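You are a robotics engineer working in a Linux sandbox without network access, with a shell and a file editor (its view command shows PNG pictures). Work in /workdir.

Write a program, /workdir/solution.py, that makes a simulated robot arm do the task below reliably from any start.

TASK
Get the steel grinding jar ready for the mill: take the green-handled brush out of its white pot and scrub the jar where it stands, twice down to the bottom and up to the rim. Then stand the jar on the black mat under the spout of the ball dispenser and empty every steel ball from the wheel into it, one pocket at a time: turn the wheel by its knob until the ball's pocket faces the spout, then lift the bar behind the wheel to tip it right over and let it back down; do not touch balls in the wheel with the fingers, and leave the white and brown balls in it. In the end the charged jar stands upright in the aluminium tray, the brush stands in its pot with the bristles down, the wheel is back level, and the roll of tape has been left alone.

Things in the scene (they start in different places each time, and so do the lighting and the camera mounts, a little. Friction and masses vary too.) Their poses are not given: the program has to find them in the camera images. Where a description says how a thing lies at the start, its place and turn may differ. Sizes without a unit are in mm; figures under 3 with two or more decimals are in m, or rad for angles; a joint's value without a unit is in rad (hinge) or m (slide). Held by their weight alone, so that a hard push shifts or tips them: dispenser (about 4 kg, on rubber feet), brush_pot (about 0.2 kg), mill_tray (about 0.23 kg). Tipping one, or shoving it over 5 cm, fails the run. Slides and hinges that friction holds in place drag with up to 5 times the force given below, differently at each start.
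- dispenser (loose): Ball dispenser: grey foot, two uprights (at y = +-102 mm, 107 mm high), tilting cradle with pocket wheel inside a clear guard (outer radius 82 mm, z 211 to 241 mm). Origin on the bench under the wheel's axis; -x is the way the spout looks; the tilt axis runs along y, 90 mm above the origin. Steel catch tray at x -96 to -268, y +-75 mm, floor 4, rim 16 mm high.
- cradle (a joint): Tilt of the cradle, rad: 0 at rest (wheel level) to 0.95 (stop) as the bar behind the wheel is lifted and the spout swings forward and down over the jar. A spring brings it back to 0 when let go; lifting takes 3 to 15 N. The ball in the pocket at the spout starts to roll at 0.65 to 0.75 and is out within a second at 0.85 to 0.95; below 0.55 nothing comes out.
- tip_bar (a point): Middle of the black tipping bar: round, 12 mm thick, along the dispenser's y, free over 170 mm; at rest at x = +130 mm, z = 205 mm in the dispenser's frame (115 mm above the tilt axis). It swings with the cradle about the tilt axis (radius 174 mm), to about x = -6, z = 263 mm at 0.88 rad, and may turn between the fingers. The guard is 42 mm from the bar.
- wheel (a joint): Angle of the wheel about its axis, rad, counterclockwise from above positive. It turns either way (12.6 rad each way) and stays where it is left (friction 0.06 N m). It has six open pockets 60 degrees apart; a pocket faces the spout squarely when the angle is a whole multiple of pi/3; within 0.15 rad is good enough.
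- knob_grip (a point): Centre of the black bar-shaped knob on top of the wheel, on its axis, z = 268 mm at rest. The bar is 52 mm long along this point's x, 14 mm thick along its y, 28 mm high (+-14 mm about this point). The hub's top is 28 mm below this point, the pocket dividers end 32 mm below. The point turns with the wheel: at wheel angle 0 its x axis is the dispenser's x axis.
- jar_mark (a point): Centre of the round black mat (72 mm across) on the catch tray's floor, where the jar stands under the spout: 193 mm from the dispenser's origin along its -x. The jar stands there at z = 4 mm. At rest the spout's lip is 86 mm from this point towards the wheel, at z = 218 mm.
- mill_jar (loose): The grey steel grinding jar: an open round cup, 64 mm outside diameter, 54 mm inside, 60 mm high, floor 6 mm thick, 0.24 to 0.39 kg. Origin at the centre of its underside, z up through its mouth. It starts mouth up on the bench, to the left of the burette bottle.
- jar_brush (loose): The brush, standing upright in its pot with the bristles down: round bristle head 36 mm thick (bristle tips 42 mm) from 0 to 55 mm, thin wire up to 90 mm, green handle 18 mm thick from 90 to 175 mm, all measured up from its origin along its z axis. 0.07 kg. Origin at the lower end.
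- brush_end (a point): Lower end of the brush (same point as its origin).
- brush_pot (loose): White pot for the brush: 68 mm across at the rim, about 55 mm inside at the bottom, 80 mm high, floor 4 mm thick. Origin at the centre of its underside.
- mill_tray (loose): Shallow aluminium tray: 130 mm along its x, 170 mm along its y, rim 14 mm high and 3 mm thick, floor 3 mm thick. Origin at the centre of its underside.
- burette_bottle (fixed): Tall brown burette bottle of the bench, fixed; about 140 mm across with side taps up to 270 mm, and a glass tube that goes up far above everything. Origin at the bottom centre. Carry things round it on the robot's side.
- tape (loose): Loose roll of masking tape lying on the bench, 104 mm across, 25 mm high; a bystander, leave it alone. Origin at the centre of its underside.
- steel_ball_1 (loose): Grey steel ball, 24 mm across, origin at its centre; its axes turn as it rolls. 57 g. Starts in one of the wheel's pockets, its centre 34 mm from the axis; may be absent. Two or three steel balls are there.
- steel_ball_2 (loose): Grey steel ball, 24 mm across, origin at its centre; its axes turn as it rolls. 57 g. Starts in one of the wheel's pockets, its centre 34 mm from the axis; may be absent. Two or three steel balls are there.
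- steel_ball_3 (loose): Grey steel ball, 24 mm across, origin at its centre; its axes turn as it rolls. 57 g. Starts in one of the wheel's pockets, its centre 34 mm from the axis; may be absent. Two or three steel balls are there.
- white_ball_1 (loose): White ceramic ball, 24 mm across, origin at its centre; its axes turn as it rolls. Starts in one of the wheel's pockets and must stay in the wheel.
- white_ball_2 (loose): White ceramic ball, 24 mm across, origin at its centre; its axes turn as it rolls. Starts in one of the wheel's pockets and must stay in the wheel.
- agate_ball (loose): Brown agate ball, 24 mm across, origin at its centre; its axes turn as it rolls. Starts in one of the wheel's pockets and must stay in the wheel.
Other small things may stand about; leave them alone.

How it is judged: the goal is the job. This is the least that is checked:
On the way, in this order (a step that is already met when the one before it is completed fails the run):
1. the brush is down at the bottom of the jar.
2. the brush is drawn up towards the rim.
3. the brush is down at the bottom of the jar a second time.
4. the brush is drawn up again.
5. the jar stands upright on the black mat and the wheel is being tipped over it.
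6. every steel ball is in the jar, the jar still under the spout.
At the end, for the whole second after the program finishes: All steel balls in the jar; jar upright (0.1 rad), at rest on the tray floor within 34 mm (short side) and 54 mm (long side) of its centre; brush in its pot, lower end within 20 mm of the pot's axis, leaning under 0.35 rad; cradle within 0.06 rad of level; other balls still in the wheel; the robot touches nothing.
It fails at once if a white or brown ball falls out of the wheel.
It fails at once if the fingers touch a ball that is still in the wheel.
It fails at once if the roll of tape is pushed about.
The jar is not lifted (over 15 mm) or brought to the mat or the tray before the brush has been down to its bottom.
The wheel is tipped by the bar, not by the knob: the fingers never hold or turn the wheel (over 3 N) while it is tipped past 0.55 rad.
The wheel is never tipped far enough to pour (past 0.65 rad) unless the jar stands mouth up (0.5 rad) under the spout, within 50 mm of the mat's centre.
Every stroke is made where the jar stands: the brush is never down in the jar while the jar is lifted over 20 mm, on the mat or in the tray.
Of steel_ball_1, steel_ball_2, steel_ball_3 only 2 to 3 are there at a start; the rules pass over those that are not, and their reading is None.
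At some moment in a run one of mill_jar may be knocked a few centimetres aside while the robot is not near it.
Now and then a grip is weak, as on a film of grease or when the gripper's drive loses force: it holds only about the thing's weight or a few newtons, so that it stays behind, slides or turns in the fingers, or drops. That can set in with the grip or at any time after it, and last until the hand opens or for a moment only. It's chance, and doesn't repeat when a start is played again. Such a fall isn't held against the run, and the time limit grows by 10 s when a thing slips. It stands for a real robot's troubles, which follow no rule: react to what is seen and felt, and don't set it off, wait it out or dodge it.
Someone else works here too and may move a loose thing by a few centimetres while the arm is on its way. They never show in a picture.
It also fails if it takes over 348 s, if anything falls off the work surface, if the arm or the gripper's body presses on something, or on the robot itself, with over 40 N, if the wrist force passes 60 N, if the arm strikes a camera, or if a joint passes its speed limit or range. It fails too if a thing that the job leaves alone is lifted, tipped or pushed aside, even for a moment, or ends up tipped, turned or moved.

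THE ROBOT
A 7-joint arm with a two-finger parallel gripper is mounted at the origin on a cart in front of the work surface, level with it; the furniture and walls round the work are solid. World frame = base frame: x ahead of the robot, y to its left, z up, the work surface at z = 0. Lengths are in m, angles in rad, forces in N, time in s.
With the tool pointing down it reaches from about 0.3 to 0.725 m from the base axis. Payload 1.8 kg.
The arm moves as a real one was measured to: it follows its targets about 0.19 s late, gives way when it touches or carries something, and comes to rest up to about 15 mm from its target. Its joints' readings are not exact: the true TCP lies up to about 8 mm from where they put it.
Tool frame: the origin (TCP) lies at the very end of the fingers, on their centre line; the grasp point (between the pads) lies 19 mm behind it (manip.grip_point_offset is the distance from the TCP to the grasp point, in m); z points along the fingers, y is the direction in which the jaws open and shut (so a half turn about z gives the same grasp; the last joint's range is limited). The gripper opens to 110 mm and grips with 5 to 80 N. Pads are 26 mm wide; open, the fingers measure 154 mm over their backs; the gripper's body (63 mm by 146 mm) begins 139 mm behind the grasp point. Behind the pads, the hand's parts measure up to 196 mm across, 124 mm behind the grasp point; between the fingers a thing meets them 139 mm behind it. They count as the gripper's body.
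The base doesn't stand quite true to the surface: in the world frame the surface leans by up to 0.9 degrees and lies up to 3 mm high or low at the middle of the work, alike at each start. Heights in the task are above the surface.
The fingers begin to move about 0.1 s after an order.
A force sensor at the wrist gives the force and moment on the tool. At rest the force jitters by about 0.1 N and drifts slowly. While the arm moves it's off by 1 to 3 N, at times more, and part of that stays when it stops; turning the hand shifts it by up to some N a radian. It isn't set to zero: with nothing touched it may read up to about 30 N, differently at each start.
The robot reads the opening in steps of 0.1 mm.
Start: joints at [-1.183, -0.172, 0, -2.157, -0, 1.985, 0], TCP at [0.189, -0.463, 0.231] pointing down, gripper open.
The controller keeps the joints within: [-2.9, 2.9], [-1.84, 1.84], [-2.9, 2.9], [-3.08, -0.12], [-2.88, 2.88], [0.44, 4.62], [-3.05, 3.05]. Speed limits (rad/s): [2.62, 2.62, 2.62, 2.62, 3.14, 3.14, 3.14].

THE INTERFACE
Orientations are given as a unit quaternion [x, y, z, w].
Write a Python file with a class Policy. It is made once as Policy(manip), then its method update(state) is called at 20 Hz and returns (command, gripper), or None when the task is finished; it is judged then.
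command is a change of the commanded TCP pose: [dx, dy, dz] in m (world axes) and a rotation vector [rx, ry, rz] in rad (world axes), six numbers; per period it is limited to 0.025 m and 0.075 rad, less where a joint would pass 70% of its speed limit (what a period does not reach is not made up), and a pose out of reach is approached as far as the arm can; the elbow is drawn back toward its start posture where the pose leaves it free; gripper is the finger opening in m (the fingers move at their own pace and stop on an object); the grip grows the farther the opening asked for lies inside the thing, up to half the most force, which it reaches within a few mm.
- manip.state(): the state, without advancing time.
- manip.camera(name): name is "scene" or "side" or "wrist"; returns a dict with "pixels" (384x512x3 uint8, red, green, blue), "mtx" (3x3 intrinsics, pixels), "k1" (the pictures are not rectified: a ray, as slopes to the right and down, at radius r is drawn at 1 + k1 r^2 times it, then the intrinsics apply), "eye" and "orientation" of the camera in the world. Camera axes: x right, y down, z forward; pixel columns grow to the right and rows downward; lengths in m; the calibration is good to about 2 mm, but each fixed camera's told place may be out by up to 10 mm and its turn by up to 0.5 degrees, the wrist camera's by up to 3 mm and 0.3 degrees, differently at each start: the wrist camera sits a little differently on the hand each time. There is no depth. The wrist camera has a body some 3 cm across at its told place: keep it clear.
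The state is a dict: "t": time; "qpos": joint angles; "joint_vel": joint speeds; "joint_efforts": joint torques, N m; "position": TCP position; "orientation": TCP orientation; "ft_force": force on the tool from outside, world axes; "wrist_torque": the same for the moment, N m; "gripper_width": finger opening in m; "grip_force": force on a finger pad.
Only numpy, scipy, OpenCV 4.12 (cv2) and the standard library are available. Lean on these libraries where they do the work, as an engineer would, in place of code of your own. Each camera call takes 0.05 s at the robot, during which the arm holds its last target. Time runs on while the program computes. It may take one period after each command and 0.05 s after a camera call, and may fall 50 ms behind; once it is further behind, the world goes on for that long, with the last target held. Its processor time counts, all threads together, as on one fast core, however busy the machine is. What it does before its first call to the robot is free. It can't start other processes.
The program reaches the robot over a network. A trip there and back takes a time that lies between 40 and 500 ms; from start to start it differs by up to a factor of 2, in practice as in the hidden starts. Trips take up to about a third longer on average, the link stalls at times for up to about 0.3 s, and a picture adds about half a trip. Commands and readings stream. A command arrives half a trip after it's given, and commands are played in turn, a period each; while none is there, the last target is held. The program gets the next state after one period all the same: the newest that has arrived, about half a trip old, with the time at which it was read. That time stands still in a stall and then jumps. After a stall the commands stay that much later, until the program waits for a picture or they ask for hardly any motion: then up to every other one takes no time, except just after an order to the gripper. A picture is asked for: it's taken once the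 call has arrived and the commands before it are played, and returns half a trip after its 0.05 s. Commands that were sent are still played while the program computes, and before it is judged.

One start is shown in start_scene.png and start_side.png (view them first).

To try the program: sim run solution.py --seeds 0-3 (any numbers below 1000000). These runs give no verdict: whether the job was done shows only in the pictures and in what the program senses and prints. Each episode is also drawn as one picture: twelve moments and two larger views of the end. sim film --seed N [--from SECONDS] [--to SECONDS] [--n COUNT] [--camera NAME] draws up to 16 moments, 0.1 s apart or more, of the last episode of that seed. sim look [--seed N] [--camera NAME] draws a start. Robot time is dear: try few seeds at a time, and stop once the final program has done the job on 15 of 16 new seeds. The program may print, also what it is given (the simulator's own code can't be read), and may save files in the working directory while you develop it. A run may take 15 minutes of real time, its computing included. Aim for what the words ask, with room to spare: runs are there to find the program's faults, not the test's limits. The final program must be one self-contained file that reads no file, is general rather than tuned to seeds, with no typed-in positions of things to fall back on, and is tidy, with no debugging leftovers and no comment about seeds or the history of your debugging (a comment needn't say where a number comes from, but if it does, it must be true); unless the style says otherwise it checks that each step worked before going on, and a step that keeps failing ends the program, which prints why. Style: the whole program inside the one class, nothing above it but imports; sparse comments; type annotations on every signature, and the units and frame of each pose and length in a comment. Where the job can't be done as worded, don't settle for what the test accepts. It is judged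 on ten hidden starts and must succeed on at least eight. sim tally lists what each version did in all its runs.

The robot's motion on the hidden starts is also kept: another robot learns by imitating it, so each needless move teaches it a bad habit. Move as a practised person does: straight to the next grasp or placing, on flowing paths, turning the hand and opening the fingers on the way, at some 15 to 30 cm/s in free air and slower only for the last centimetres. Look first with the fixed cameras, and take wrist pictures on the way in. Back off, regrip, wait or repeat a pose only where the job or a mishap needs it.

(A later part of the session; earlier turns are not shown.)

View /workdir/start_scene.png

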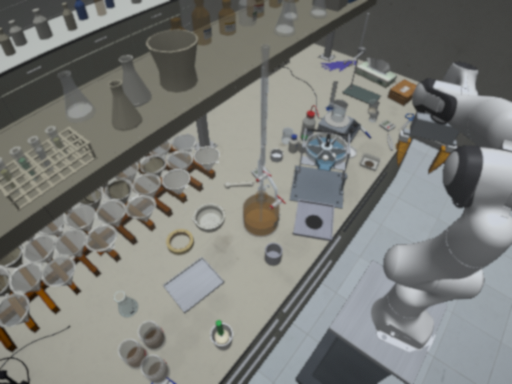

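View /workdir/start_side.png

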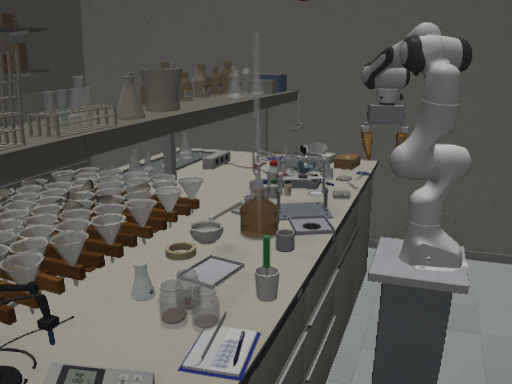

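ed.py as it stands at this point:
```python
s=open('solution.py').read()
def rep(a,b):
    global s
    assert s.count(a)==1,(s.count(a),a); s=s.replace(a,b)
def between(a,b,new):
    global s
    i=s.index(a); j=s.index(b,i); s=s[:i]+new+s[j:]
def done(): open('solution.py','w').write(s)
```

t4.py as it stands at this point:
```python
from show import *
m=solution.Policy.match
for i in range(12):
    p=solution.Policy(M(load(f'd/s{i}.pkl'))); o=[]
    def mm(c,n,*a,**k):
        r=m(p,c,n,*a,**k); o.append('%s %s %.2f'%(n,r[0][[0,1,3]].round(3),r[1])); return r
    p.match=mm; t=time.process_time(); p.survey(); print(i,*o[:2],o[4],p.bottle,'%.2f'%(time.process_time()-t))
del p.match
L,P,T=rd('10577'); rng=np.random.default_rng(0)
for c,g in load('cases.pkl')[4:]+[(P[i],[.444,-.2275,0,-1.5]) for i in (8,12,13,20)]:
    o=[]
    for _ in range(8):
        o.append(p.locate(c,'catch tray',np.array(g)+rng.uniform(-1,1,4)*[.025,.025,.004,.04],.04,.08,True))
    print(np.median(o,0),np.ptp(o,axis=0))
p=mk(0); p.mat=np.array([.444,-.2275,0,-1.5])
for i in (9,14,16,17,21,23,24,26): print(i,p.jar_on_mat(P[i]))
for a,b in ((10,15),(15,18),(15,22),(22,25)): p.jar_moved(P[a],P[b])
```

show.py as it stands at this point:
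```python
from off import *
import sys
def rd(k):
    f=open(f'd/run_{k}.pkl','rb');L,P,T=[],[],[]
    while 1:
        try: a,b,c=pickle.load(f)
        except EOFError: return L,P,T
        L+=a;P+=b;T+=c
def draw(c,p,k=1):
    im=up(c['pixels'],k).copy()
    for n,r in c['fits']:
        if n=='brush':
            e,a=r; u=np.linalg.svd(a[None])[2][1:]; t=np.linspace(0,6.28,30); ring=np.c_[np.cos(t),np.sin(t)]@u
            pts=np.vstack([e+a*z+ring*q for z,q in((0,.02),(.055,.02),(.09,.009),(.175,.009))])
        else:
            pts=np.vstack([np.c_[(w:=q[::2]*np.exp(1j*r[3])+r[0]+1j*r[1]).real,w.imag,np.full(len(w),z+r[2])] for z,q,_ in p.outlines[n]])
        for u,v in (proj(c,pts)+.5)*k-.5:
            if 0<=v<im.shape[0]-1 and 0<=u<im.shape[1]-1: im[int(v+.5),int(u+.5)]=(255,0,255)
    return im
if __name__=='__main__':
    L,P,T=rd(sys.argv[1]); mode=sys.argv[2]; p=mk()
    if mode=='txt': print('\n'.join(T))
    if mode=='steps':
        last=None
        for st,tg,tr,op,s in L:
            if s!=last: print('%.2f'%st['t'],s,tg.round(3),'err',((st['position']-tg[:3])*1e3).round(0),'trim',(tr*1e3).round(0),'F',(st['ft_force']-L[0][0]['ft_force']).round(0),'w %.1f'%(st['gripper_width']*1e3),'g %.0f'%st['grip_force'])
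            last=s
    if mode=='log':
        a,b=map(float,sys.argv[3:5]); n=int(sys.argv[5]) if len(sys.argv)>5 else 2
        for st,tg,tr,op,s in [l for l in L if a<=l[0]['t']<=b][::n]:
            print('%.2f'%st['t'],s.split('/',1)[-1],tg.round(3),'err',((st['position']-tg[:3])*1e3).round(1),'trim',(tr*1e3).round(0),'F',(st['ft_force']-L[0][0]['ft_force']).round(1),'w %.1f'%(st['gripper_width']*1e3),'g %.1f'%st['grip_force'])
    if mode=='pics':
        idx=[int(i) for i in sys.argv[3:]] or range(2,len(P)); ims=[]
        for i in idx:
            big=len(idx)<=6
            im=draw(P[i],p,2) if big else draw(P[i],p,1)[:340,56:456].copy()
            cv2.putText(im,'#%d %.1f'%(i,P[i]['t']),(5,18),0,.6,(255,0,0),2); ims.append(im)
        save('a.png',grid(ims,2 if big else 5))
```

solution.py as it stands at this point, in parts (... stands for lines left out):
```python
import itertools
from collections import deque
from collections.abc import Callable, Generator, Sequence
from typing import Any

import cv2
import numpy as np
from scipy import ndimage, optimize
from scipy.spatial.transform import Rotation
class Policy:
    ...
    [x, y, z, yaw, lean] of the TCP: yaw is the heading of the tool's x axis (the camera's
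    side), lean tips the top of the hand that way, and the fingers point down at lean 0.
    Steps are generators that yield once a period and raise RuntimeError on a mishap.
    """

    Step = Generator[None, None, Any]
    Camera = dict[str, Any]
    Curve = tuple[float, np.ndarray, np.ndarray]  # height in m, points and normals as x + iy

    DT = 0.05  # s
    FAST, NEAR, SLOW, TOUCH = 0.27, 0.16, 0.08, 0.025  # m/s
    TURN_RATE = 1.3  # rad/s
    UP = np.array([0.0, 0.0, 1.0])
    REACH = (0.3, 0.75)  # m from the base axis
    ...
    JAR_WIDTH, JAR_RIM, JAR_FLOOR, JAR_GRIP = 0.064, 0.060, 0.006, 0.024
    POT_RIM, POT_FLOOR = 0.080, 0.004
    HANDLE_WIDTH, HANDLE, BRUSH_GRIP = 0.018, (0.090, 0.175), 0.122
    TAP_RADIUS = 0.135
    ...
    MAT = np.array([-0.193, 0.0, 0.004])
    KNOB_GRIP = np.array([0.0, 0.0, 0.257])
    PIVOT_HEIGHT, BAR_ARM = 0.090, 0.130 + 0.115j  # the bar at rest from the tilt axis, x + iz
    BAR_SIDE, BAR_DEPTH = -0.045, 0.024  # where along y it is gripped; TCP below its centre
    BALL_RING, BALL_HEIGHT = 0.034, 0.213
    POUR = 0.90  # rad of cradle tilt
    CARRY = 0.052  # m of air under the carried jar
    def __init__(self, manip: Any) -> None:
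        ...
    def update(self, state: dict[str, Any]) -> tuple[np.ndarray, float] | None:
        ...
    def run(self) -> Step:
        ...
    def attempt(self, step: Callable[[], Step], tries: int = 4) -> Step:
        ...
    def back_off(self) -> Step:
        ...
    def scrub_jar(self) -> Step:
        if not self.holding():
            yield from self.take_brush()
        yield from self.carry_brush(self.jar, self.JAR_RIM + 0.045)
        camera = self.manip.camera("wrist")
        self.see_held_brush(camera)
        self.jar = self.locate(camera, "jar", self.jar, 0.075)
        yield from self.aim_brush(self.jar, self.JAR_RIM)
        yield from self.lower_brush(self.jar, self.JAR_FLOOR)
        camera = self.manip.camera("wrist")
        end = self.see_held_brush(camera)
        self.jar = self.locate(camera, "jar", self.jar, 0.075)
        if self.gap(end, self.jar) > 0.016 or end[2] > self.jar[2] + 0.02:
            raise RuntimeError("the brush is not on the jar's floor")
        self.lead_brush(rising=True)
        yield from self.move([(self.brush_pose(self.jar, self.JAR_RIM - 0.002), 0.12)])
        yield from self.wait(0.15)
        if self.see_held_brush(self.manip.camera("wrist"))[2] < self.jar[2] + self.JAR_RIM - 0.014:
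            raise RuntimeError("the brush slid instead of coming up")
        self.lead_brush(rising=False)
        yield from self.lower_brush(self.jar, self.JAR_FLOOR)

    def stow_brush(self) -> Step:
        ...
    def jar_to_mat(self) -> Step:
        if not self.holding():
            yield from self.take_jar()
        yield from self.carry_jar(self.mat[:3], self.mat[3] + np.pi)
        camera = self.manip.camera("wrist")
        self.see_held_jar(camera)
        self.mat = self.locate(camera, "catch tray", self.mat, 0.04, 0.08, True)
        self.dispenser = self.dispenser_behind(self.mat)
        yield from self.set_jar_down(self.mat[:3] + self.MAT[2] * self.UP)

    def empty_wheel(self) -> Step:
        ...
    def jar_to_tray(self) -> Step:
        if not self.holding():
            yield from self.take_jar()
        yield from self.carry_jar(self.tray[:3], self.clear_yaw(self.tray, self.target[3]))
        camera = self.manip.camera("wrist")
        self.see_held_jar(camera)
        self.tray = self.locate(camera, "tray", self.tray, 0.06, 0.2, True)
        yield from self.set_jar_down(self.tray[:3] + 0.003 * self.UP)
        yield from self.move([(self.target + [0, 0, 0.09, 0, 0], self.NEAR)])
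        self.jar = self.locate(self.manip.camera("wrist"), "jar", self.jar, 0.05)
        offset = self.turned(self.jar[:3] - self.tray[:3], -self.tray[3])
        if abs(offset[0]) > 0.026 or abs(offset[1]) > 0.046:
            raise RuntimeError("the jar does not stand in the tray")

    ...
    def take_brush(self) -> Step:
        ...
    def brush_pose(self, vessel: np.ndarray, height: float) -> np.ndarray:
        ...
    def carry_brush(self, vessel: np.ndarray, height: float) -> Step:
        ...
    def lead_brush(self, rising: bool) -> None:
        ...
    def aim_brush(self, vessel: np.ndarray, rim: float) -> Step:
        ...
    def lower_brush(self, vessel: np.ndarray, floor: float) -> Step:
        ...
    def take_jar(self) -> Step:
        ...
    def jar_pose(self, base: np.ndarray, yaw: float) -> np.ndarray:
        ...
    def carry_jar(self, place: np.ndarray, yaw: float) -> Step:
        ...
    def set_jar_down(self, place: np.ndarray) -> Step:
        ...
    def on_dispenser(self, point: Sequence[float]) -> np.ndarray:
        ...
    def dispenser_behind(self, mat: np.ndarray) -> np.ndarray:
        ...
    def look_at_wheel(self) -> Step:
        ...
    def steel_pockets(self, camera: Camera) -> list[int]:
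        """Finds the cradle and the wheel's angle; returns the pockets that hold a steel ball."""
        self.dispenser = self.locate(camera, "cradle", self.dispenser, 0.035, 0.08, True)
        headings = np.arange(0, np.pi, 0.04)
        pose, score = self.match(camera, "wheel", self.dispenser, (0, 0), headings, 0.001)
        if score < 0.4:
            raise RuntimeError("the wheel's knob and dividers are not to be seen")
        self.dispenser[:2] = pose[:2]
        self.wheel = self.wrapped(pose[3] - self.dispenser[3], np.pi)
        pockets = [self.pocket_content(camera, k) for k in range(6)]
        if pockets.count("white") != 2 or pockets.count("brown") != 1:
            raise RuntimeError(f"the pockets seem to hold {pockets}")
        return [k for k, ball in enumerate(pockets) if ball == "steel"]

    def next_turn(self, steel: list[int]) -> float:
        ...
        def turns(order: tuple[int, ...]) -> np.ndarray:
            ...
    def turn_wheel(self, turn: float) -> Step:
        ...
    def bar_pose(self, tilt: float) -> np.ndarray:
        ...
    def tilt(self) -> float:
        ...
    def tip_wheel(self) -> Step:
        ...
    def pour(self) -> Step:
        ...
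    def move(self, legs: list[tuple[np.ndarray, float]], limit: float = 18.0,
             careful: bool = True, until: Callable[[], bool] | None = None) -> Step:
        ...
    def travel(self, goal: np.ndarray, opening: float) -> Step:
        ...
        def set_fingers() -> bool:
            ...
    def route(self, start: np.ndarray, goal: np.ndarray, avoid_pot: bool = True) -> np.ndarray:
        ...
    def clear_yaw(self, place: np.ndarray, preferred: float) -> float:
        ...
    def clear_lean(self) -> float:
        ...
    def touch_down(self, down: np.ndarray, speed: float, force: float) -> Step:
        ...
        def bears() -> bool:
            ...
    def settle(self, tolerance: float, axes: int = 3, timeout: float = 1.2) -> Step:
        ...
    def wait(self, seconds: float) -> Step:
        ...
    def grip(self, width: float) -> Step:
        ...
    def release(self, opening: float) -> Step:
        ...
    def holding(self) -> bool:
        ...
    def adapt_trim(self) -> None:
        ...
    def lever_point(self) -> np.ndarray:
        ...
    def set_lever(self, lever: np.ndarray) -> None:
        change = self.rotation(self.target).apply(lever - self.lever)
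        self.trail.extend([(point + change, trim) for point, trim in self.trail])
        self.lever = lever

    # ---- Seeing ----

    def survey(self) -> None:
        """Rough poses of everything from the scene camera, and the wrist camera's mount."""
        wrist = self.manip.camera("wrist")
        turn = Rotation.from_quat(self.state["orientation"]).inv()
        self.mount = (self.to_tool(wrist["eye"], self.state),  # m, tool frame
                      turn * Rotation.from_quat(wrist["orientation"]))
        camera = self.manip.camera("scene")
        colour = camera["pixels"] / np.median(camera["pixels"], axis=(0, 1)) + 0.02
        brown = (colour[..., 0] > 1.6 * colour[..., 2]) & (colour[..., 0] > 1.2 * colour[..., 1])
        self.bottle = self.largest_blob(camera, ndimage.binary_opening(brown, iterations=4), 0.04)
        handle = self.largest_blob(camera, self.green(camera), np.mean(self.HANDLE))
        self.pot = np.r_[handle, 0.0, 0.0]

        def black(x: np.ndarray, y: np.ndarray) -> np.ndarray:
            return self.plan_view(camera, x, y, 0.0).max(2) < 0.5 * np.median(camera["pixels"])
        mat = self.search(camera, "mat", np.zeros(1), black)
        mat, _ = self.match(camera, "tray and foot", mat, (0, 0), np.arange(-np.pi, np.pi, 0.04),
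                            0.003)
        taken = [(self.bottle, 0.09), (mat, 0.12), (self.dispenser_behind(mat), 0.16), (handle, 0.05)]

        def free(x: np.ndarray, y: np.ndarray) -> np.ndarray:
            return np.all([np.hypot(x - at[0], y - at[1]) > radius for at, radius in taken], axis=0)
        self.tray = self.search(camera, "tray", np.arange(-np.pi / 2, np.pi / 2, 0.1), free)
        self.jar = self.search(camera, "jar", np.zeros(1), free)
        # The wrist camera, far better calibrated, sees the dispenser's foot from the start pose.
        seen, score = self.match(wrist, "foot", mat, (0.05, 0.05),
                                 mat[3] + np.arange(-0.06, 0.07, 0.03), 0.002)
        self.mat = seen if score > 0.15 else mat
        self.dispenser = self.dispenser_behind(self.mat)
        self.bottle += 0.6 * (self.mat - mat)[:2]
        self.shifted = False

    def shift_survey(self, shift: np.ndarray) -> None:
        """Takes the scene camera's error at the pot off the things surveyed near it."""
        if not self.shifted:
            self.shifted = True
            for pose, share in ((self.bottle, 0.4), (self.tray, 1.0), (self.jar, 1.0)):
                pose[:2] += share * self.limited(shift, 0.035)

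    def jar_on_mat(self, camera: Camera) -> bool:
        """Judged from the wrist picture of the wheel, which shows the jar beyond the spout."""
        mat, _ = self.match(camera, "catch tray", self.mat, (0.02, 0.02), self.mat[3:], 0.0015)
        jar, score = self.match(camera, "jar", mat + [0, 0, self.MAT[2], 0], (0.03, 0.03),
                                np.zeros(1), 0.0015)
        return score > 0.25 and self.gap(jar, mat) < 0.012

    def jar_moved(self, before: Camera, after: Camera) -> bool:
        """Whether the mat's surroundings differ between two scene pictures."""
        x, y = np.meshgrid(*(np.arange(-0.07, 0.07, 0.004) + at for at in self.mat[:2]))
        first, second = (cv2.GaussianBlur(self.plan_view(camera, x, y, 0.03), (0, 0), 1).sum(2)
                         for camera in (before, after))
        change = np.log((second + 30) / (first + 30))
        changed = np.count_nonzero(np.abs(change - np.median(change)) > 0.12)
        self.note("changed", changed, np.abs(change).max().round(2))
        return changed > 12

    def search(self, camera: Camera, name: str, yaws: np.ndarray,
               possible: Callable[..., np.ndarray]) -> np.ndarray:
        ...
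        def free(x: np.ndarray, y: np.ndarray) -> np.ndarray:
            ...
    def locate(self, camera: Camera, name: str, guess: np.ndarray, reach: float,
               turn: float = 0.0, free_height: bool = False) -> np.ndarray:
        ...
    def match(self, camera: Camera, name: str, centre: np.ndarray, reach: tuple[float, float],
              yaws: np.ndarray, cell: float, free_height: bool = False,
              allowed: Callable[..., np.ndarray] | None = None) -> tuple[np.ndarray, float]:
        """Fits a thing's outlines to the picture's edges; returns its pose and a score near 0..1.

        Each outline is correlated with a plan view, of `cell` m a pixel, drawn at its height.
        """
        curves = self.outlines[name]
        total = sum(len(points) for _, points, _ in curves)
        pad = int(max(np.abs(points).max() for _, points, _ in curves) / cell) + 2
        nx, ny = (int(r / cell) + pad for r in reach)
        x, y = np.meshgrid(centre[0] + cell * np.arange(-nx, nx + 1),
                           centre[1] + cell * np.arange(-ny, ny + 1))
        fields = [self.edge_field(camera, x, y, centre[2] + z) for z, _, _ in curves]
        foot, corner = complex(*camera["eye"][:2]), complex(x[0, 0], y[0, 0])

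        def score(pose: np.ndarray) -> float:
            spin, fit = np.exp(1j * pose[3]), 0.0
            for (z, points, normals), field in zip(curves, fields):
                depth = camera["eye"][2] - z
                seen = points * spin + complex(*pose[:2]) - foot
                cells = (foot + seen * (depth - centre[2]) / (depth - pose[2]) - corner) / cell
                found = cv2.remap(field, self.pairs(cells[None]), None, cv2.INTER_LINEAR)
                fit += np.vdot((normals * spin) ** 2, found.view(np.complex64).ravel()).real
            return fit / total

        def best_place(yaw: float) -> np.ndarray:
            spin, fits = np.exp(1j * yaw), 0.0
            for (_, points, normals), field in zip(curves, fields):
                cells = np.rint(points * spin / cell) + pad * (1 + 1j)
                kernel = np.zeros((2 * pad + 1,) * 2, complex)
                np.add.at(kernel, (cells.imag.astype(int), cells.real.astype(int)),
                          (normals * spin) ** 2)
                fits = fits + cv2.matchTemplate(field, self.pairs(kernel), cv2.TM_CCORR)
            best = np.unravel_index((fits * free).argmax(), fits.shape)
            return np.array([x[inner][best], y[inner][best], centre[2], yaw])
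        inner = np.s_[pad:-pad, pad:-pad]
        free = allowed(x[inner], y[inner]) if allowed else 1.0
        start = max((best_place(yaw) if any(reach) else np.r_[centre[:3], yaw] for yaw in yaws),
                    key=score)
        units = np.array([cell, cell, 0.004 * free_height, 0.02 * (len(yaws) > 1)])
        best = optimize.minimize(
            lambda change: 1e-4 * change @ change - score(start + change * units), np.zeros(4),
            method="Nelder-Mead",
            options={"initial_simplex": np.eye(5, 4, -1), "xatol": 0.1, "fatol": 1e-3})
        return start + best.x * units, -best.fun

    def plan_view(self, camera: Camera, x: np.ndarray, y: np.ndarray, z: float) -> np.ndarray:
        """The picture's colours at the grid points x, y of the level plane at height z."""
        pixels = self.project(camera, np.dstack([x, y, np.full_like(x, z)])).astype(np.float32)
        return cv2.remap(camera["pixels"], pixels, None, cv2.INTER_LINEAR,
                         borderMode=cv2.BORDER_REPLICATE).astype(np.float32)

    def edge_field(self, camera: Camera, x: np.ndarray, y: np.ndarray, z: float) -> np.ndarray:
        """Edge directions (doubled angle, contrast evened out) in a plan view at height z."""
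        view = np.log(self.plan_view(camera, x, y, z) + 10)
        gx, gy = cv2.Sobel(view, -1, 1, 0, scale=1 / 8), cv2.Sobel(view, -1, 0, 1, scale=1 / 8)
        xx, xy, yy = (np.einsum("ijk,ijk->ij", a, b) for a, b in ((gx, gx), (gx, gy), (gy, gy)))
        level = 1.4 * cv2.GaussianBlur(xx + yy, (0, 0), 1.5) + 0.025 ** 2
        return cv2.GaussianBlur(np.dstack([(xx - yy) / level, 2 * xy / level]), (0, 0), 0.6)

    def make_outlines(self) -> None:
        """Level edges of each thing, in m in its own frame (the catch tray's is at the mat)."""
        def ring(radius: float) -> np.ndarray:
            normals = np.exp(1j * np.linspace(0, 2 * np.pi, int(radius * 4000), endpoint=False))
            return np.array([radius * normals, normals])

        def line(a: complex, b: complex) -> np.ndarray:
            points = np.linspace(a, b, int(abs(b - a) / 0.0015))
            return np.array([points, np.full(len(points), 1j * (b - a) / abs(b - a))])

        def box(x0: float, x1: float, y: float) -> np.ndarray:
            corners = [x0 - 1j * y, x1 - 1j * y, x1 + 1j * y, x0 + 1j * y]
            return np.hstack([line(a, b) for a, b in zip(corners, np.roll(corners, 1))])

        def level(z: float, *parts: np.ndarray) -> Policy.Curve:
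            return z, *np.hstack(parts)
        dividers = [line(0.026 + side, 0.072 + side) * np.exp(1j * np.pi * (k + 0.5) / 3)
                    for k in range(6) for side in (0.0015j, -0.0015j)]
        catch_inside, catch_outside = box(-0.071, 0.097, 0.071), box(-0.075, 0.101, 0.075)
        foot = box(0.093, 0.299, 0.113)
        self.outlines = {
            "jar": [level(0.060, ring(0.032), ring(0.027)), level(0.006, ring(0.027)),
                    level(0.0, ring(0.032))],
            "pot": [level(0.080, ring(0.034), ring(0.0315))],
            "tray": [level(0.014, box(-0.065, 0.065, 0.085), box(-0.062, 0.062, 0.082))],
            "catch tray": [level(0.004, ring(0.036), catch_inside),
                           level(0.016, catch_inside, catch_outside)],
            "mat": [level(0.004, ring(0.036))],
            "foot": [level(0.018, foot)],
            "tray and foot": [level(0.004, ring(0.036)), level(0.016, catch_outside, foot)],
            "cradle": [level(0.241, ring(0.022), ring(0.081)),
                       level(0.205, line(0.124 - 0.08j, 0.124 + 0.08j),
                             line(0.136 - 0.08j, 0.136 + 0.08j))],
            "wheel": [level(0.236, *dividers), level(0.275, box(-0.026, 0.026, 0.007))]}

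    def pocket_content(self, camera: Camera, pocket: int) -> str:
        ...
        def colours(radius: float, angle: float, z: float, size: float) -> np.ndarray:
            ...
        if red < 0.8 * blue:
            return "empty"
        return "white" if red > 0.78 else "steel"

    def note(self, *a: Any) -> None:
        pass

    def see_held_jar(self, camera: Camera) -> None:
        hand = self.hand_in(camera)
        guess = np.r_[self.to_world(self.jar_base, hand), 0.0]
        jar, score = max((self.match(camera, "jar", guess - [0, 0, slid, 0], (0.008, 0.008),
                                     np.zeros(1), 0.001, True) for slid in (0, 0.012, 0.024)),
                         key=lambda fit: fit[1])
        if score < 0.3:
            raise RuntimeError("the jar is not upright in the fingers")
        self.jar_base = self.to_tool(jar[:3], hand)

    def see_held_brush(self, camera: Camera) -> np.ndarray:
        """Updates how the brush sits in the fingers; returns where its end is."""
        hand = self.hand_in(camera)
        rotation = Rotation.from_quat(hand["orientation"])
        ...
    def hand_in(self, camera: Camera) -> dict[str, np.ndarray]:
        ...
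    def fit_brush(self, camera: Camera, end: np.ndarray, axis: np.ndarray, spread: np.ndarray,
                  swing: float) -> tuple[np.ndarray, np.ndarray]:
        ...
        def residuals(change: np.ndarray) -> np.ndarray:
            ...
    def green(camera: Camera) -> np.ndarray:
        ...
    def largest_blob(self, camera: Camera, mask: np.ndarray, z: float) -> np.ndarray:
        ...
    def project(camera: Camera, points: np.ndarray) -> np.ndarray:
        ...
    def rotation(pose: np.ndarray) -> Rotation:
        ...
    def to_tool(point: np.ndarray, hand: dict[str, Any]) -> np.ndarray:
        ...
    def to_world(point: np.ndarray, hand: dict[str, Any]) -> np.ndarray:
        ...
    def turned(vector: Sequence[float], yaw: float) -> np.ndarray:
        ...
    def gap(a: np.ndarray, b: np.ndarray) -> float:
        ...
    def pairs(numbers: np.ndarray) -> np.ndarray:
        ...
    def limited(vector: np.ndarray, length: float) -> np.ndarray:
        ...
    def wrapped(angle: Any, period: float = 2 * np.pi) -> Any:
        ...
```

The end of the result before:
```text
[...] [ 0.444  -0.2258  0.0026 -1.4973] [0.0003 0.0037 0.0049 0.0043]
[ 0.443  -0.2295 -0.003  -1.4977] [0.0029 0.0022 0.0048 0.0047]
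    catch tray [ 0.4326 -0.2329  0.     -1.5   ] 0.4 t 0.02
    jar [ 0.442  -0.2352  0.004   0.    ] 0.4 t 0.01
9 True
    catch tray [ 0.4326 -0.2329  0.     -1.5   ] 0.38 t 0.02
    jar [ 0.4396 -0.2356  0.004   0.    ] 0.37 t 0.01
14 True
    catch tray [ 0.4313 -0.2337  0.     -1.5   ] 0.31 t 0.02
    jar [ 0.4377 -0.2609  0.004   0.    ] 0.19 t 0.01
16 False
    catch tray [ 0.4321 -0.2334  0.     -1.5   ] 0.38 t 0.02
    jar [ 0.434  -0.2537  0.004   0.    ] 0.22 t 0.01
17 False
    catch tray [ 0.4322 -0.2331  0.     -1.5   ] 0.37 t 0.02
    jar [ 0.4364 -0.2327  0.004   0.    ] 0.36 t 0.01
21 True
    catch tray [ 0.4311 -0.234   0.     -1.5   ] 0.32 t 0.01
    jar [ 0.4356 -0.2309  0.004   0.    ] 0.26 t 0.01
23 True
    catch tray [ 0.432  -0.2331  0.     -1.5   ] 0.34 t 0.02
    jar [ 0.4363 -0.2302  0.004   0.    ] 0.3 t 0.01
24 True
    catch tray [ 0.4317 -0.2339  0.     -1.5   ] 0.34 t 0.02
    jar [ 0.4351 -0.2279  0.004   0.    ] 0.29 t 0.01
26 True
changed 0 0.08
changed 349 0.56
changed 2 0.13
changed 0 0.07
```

```bash
cd /workdir; python3 - <<'E'
from ed import *
between('''        mat = self.search(camera, "mat"''','''        taken = [''','''        self.mat = self.search(camera, "mat", np.zeros(1), black)
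        self.mat[3] = self.match(camera, "tray and foot", self.mat, (0, 0),
                                 np.arange(-np.pi, np.pi, 0.04), 0.003)[0][3]
        self.dispenser = self.dispenser_behind(self.mat)
''')
rep("(mat, 0.12), (self.dispenser_behind(mat), 0.16)","(self.mat, 0.12), (self.dispenser, 0.16)")
between('''        # The wrist camera, far better''','''        self.shifted = False''','')
between('''        """Takes the scene camera's error at''','''    def jar_on_mat''','''        """Takes the scene camera's error, as the first wrist picture shows it, off the survey."""
        if not self.shifted:
            self.shifted = True
            for pose in (self.bottle, self.mat, self.dispenser, self.tray, self.jar):
                pose[:2] += self.limited(shift, 0.035)

''')
rep('''            "foot": [level(0.018, foot)],\n''','')
rep("Curve = tuple[float, np.ndarray, np.ndarray]  # height in m, points and normals as x + iy",
'''# Height in m, points and outward normals as x + iy, and whether the curve shows only from
    # outside (1), only from inside (-1) or always (0).
    Curve = tuple[float, np.ndarray, np.ndarray, int]''')
rep("        total = sum(len(points) for _, points, _ in curves)\n","")
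rep("for _, points, _ in curves) / cell","for _, points, _, _ in curves) / cell")
rep("for z, _, _ in curves]","for z, *_ in curves]")
between('''        def score(pose''','''            best = np.unravel''','''        def placed(pose: np.ndarray) -> Iterator[tuple]:
            """Each curve's height, visible points about the origin, edge directions and field."""
            spin = np.exp(1j * pose[3])
            for (z, points, normals, side), field in zip(curves, fields):
                points, normals = points * spin, normals * spin
                shown = side * ((foot - complex(*pose[:2]) - points) / normals).real >= 0
                if shown.any():
                    yield z, points[shown], normals[shown] ** 2, field

        def score(pose: np.ndarray) -> float:
            fits = []
            for z, points, directions, field in placed(pose):
                scale = (camera["eye"][2] - z - centre[2]) / (camera["eye"][2] - z - pose[2])
                cells = (foot + (points + complex(*pose[:2]) - foot) * scale - corner) / cell
                found = cv2.remap(field, self.pairs(cells[None]), None, cv2.INTER_LINEAR)
                fits.append((found.view(np.complex64).ravel() / directions).real)
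            return np.hstack(fits).mean()

        def best_place(yaw: float) -> np.ndarray:
            fits = 0.0
            for _, points, directions, field in placed(np.r_[centre[:3], yaw]):
                cells = np.rint(points / cell) + pad * (1 + 1j)
                kernel = np.zeros((2 * pad + 1,) * 2, complex)
                np.add.at(kernel, (cells.imag.astype(int), cells.real.astype(int)), directions)
                fits = fits + cv2.matchTemplate(field, self.pairs(kernel), cv2.TM_CCORR)
''')
rep("Callable, Generator, Sequence","Callable, Generator, Iterator, Sequence")
rep('''        view = np.log(self.plan_view(camera, x, y, z) + 10)
''','''        view = self.plan_view(camera, x, y, z)
        hidden = cv2.dilate(view[..., 3], np.ones((3, 3))) > 0
        view = np.log(view[..., :3] + 10)
''')
rep('''** 2
        return cv2.GaussianBlur(np.dstack([(xx''','''** 2
        level[hidden] = np.inf
        return cv2.GaussianBlur(np.dstack([(xx''')
rep('''colours at the grid points x, y of''','''channels at the grid points x, y of''')
rep('''cv2.remap(camera["pixels"], pixels''','''cv2.remap(camera["layers"], pixels''')
rep('''    def survey(self)''','''    def picture(self, name: str) -> Camera:
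        """A camera's picture; "layers" adds a fourth channel that marks what the hand hides."""
        camera = self.manip.camera(name)
        red, green, blue = cv2.split(cv2.blur(camera["pixels"], (3, 3)).astype(np.float32))
        orange = (red > 2.2 * blue + 8) & (red > 1.2 * green) & (name == "wrist")
        camera["layers"] = np.dstack([camera["pixels"], orange.astype(np.uint8) * 255])
        return camera

    def survey(self)''')
s_=None
import ed
ed.s=ed.s.replace('self.manip.camera("','self.picture("')
rep("self.plan_view(camera, x, y, 0.03), (0, 0), 1).sum(2)","self.plan_view(camera, x, y, 0.03).sum(2), (0, 0), 1)")
rep('''        self.jar_base = self.to_tool(jar[:3], hand)
''','''        self.jar_base = self.to_tool(jar[:3], hand)
        circle = 0.034 * np.exp(1j * np.arange(0, 2 * np.pi, 0.2))
        shell = [[p.real, p.imag, z] for p in circle for z in (0, self.JAR_RIM)]
        hull = cv2.convexHull(np.rint(self.project(camera, jar[:3] + shell)).astype(np.int32))
        cv2.fillConvexPoly(camera["layers"], hull, (0, 0, 0, 255))
''')
rep('''    def see_held_jar(self, camera: Camera) -> None:
''','''    def see_held_jar(self, camera: Camera) -> None:
        """Updates where the jar sits in the fingers, and masks it out of the picture."""
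''')
between('''        def level(z''','''        dividers =''','''        def level(z: float, *parts: np.ndarray, side: int = 0) -> Policy.Curve:
            return z, *np.hstack(parts), side
''')
between('''        foot = box(''','''            "cradle"''','''        tray_inside, tray_outside = box(-0.062, 0.062, 0.082), box(-0.065, 0.065, 0.085)
        self.outlines = {
            "jar": [level(0.060, ring(0.032), ring(0.027)), level(0.006, ring(0.027), side=-1),
                    level(0.0, ring(0.032), side=1)],
            "pot": [level(0.080, ring(0.034), ring(0.0315))],
            "tray": [level(0.014, tray_inside, tray_outside), level(0.003, tray_inside, side=-1),
                     level(0.0, tray_outside, side=1)],
            "mat": [level(0.004, ring(0.036))],
            "catch tray": [level(0.004, ring(0.036)), level(0.016, catch_inside, catch_outside),
                           level(0.004, catch_inside, side=-1), level(0.0, catch_outside, side=1)],
            "tray and foot": [level(0.004, ring(0.036)),
                              level(0.016, catch_outside, box(0.093, 0.299, 0.113))],
''')
rep('"catch tray", self.mat, 0.04, 0.08, True)','"catch tray", self.mat, 0.04, 0.08)')
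rep('self.tray, 0.06, 0.2, True)','self.tray, 0.06, 0.2)')
done()
E
sed -i 's/for z,q,_ in p.outlines/for z,q,*_ in p.outlines/' show.py
cat > t4.py <<'E'
from show import *
m=solution.Policy.match
for i in range(12):
    p=solution.Policy(M(load(f'd/s{i}.pkl'))); o=[]
    def mm(c,n,*a,**k):
        r=m(p,c,n,*a,**k); o.append('%s %s %.2f'%(n[:4],r[0][[0,1,3]].round(3),r[1])); return r
    p.match=mm; t=time.process_time(); p.survey(); print(i,*o,'%.2f'%(time.process_time()-t))
del p.match
print(p.outlines['tray'][1][1][[0,100,200,300]],p.outlines['tray'][1][2][[0,100,200,300]])
def pic(c,n='wrist'): p.manip=M({n:c}); return p.picture(n)
L,P,T=rd('10577'); rng=np.random.default_rng(0)
for c,g,n in [(c,g,'catch tray') for c,g in load('cases.pkl')[4:]+[(P[i],[.444,-.2275,0,-1.5]) for i in (8,12,13,20)]]+[(P[28],[.538,.385,0,.05],'tray')]:
    o=[]; c=pic(c); p.jar_base=np.array([0,0,.026]); p.see_held_jar(c);t=time.process_time()
    for _ in range(8):
        o.append(p.locate(c,n,np.array(g)+rng.uniform(-1,1,4)*[.025,.025,.004,.04],.04,.08))
    print(np.median(o,0),np.ptp(o,axis=0),p.match(c,n,o[0],(0,0),o[0][3:],.0012)[1],(time.process_time()-t)/8)
def mm(c,n,*a,**k):
    r=m(p,c,n,*a,**k); print(n[:4],r[0][:2],'%.2f'%r[1],end=' '); return r
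p.match=mm; p.mat=np.array([.444,-.2275,0,-1.5])
for i in (9,14,16,17,21,23,24,26): print(i,p.jar_on_mat(pic(P[i])))
p.dispenser=p.dispenser_behind(p.mat)
for i in (9,14,16,17,21,23,24,26): t=time.process_time();print(i,p.steel_pockets(P[i]),p.wheel,time.process_time()-t)
E
python3 t4.py
```

```text
0 mat [ 0.427 -0.221  0.   ] 0.89 tray [ 0.424 -0.22  -1.518] 0.52 tray [0.518 0.386 0.034] 0.69 jar [0.409 0.221 0.   ] 0.65 0.64
1 mat [ 0.388 -0.133  0.   ] 0.77 tray [ 0.39  -0.131 -1.04 ] 0.47 tray [0.626 0.362 0.039] 0.77 jar [0.401 0.217 0.   ] 0.71 0.63
2 mat [ 0.402 -0.139  0.   ] 0.71 tray [ 0.401 -0.139 -1.246] 0.47 tray [0.576 0.35  0.129] 0.68 jar [0.418 0.092 0.   ] 0.71 0.61
3 mat [ 0.382 -0.169  0.   ] 0.81 tray [ 0.378 -0.161 -1.127] 0.58 tray [0.61  0.347 0.073] 0.75 jar [0.505 0.178 0.   ] 0.67 0.60
4 mat [ 0.453 -0.209  0.   ] 0.90 tray [ 0.45  -0.208 -1.471] 0.58 tray [ 0.605  0.363 -0.047] 0.71 jar [0.429 0.162 0.   ] 0.72 0.60
5 mat [ 0.432 -0.14   0.   ] 0.79 tray [ 0.427 -0.129 -1.196] 0.64 tray [ 0.574  0.345 -0.067] 0.76 jar [0.394 0.18  0.   ] 0.67 0.55
6 mat [ 0.421 -0.156  0.   ] 0.90 tray [ 0.421 -0.154 -1.176] 0.54 tray [0.608 0.389 0.165] 0.75 jar [0.408 0.158 0.   ] 0.71 0.59
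7 mat [ 0.409 -0.124  0.   ] 0.88 tray [ 0.409 -0.123 -1.221] 0.56 tray [0.615 0.345 0.001] 0.77 jar [0.394 0.182 0.   ] 0.72 0.60
8 mat [ 0.388 -0.147  0.   ] 0.92 tray [ 0.386 -0.14  -1.091] 0.54 tray [0.624 0.281 0.192] 0.70 jar [0.446 0.156 0.   ] 0.69 0.62
9 mat [ 0.404 -0.162  0.   ] 0.75 tray [ 0.405 -0.159 -1.096] 0.52 tray [0.599 0.306 0.112] 0.76 jar [0.477 0.086 0.   ] 0.66 0.62
10 mat [ 0.439 -0.157  0.   ] 0.93 tray [ 0.438 -0.156 -1.231] 0.58 tray [ 0.626  0.331 -0.064] 0.69 jar [0.428 0.095 0.   ] 0.74 0.60
11 mat [ 0.398 -0.15   0.   ] 0.76 tray [ 0.397 -0.148 -1.257] 0.53 tray [ 0.561  0.218 -0.114] 0.62 jar [0.43  0.091 0.   ] 0.65 0.62
[-0.062-0.082j  -0.062+0.0699j  0.062+0.0683j -0.062+0.082j ] [-1.+0.j -1.+0.j  1.+0.j  0.+1.j]
[ 0.4448 -0.2272  0.0014 -1.5028] [0.0022 0.0056 0.0076 0.0102] 0.3726098556600824 0.13604131487499993
[ 0.4433 -0.228  -0.0006 -1.4979] [0.0029 0.0034 0.0067 0.0155] 0.47050570969118527 0.11180291050000002
[ 0.4436 -0.227   0.0014 -1.4993] [0.0013 0.0043 0.0063 0.0169] 0.4716938382112835 0.10302099212500004
[ 0.4437 -0.2265  0.0026 -1.499 ] [0.0005 0.0015 0.0042 0.0164] 0.4395708165972347 0.10981501599999999
[ 0.3888 -0.1473 -0.0005 -1.0279] [0.0012 0.0069 0.0076 0.0031] 0.3581178806694017 0.12253139962499993
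[ 0.3888 -0.1474 -0.001  -1.0266] [0.0011 0.0056 0.0063 0.0055] 0.36432100508798887 0.12844168062499994
[ 0.3883 -0.1447  0.0023 -1.0268] [0.0014 0.0066 0.0073 0.0071] 0.3297658216311624 0.12801066299999997
[ 0.3886 -0.1466 -0.0001 -1.0274] [0.0005 0.0047 0.0057 0.0029] 0.3699113772506035 0.13007390637500027
[ 0.4446 -0.2273  0.0022 -1.5031] [0.0013 0.0034 0.0055 0.0047] 0.4416982013982531 0.12227529562500017
[ 0.443  -0.2281 -0.0007 -1.4976] [0.0015 0.0012 0.0052 0.009 ] 0.4609588569625097 0.1196100419999997
[ 0.4433 -0.2281 -0.0001 -1.4965] [0.0018 0.0011 0.0062 0.0035] 0.3896832763819595 0.12293550600000014
[ 0.4435 -0.2276 -0.     -1.4971] [0.0028 0.0003 0.0065 0.0068] 0.3884730677896557 0.10759530137499995
[0.5379 0.3832 0.001  0.0584] [0.0012 0.0004 0.0071 0.0049] 0.43231619101926483 0.06681869062500034
catc [ 0.4326 -0.2329] 0.39 jar [ 0.442 -0.235] 0.52 9 True
catc [ 0.4326 -0.2329] 0.38 jar [ 0.4396 -0.2353] 0.48 14 True
catc [ 0.4314 -0.2337] 0.30 jar [ 0.4387 -0.2597] 0.22 16 False
catc [ 0.4321 -0.2333] 0.39 jar [ 0.435  -0.2527] 0.21 17 False
catc [ 0.4322 -0.2331] 0.36 jar [ 0.4361 -0.2325] 0.47 21 True
catc [ 0.4311 -0.234 ] 0.32 jar [ 0.4355 -0.2306] 0.31 23 True
catc [ 0.4319 -0.2331] 0.33 jar [ 0.4362 -0.2299] 0.35 24 True
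catc [ 0.4317 -0.234 ] 0.34 jar [ 0.4349 -0.2278] 0.36 26 True
crad [ 0.4457 -0.4243] 0.67 crad [ 0.446 -0.424] 0.67 whee [ 0.4454 -0.4202] 0.95 9 [0, 2, 4] 0.04467633560875228 0.10261436899999765
crad [ 0.4456 -0.424 ] 0.67 crad [ 0.4458 -0.4239] 0.67 whee [ 0.4452 -0.4201] 0.96 14 [0, 2, 4] 0.04340512366411353 0.10694999100000047
crad [ 0.4443 -0.4234] 0.73 crad [ 0.4443 -0.4234] 0.69 whee [ 0.444  -0.4199] 0.92 16 [2, 4] 0.0438179912829435 0.10202199000000078
crad [ 0.4443 -0.4237] 0.65 crad [ 0.4449 -0.4238] 0.65 whee [ 0.4448 -0.4202] 0.90 17 [1, 5] -1.1095287588029068 0.1008332079999974
crad [ 0.4451 -0.4242] 0.64 crad [ 0.4453 -0.424 ] 0.64 whee [ 0.445  -0.4202] 0.96 21 [1, 5] -1.1086634313431225 0.10657753099999923
crad [ 0.4444 -0.4237] 0.71 crad [ 0.444  -0.4237] 0.69 whee [ 0.4438 -0.42  ] 0.77 23 [5] -1.1087940364788054 0.10439877099999961
crad [ 0.4457 -0.4236] 0.70 crad [ 0.4457 -0.4235] 0.68 whee [ 0.4465 -0.4228] 0.68 24 [5] 1.0301384200289432 0.10374620899999698
crad [ 0.4449 -0.4236] 0.72 crad [ 0.4448 -0.4235] 0.69 whee [ 0.4459 -0.423 ] 0.64 26 [] 1.030020279642807 0.10315278000000205
```

```bash
cd /workdir; python3 - <<'E'
from ed import *
rep('''        pose, score = self.match(camera, "wheel", self.dispenser, (0, 0), headings, 0.001)
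''','''        pose, _ = self.match(camera, "wheel", self.dispenser, (0, 0), headings, 0.0015)
        pose, score = self.match(camera, "wheel", pose, (0.006, 0.006),
                                 pose[3] + np.array([-0.02, 0, 0.02]), 0.001)
''')
done()
from show import *
L,P,T=rd('10577');p=mk()
c=P[21]; c['fits']=c['fits'][:1]; d=P[26]; d['fits']=d['fits'][:1]
save('a.png',np.hstack([draw(c,p,4)[250:1000,560:1500],draw(d,p,4)[250:1000,450:1390]]))
E
sim run dev.py --seeds 0-3
```

View /workdir/a.png

```text
seed 0: ran (97.31 s, 1.59 s of it while the program computed)
  peaks (forces smoothed over 0.04 s; joint_speed as a share of its limit): {'wrist_N': 12.5, 'joint_speed': 0.44}; upsets: ['mill_jar knocked at 51.6 s']
  printed:
    key 10577
    52.7 s, the jar is off the mat
    85.0 s, empty_wheel: the knob hides a pocket
    87.0 s, empty_wheel: the knob hides a pocket
    88.8 s, empty_wheel: the knob hides a pocket
    90.7 s, empty_wheel: the knob hides a pocket
    92.4 s, empty_wheel: the knob hides a pocket
    94.7 s, empty_wheel: the knob hides a pocket
    Giving up: 6 tries failed, the last in empty_wheel: the knob hides a pocket
seed 1: ran (104.26 s, 1.52 s of it while the program computed)
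  peaks (forces smoothed over 0.04 s; joint_speed as a share of its limit): {'wrist_N': 8.64, 'joint_speed': 0.43}; upsets: ['mill_jar knocked at 42.6 s']
  printed:
    key 12368
    50.6 s, the jar is off the mat
    77.8 s, empty_wheel: the knob hides a pocket
    Done: jar scrubbed, charged and standing in the tray.
seed 2: ran (121.36 s, 1.69 s of it while the program computed)
  peaks (forces smoothed over 0.04 s; joint_speed as a share of its limit): {'wrist_N': 18.84, 'joint_speed': 0.44}; upsets: ['mill_jar was moved 19 mm at 10.5 s', 'mill_jar knocked at 50.5 s']
  printed:
    key 09980
    10.6 s, scrub_jar: it came down on something too high
    60.0 s, the jar is off the mat
    Done: jar scrubbed, charged and standing in the tray.
seed 3: ran (94.32 s, 1.32 s of it while the program computed)
  peaks (forces smoothed over 0.04 s; joint_speed as a share of its limit): {'wrist_N': 22.39, 'joint_speed': 0.5}; upsets: ['mill_jar was moved 25 mm at 3.8 s', 'mill_jar knocked at 41.7 s']
  printed:
    key 11063
    48.9 s, the jar is off the mat
    84.8 s, jar_to_tray: the hand met something
    Done: jar scrubbed, charged and standing in the tray.
seed 0 drawn, picture: /workdir/pics/film_23_0.png
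seed 1 drawn, picture: /workdir/pics/film_23_1.png
seed 2 drawn, picture: /workdir/pics/film_23_2.png
seed 3 drawn, picture: /workdir/pics/film_23_3.png
4 run
```

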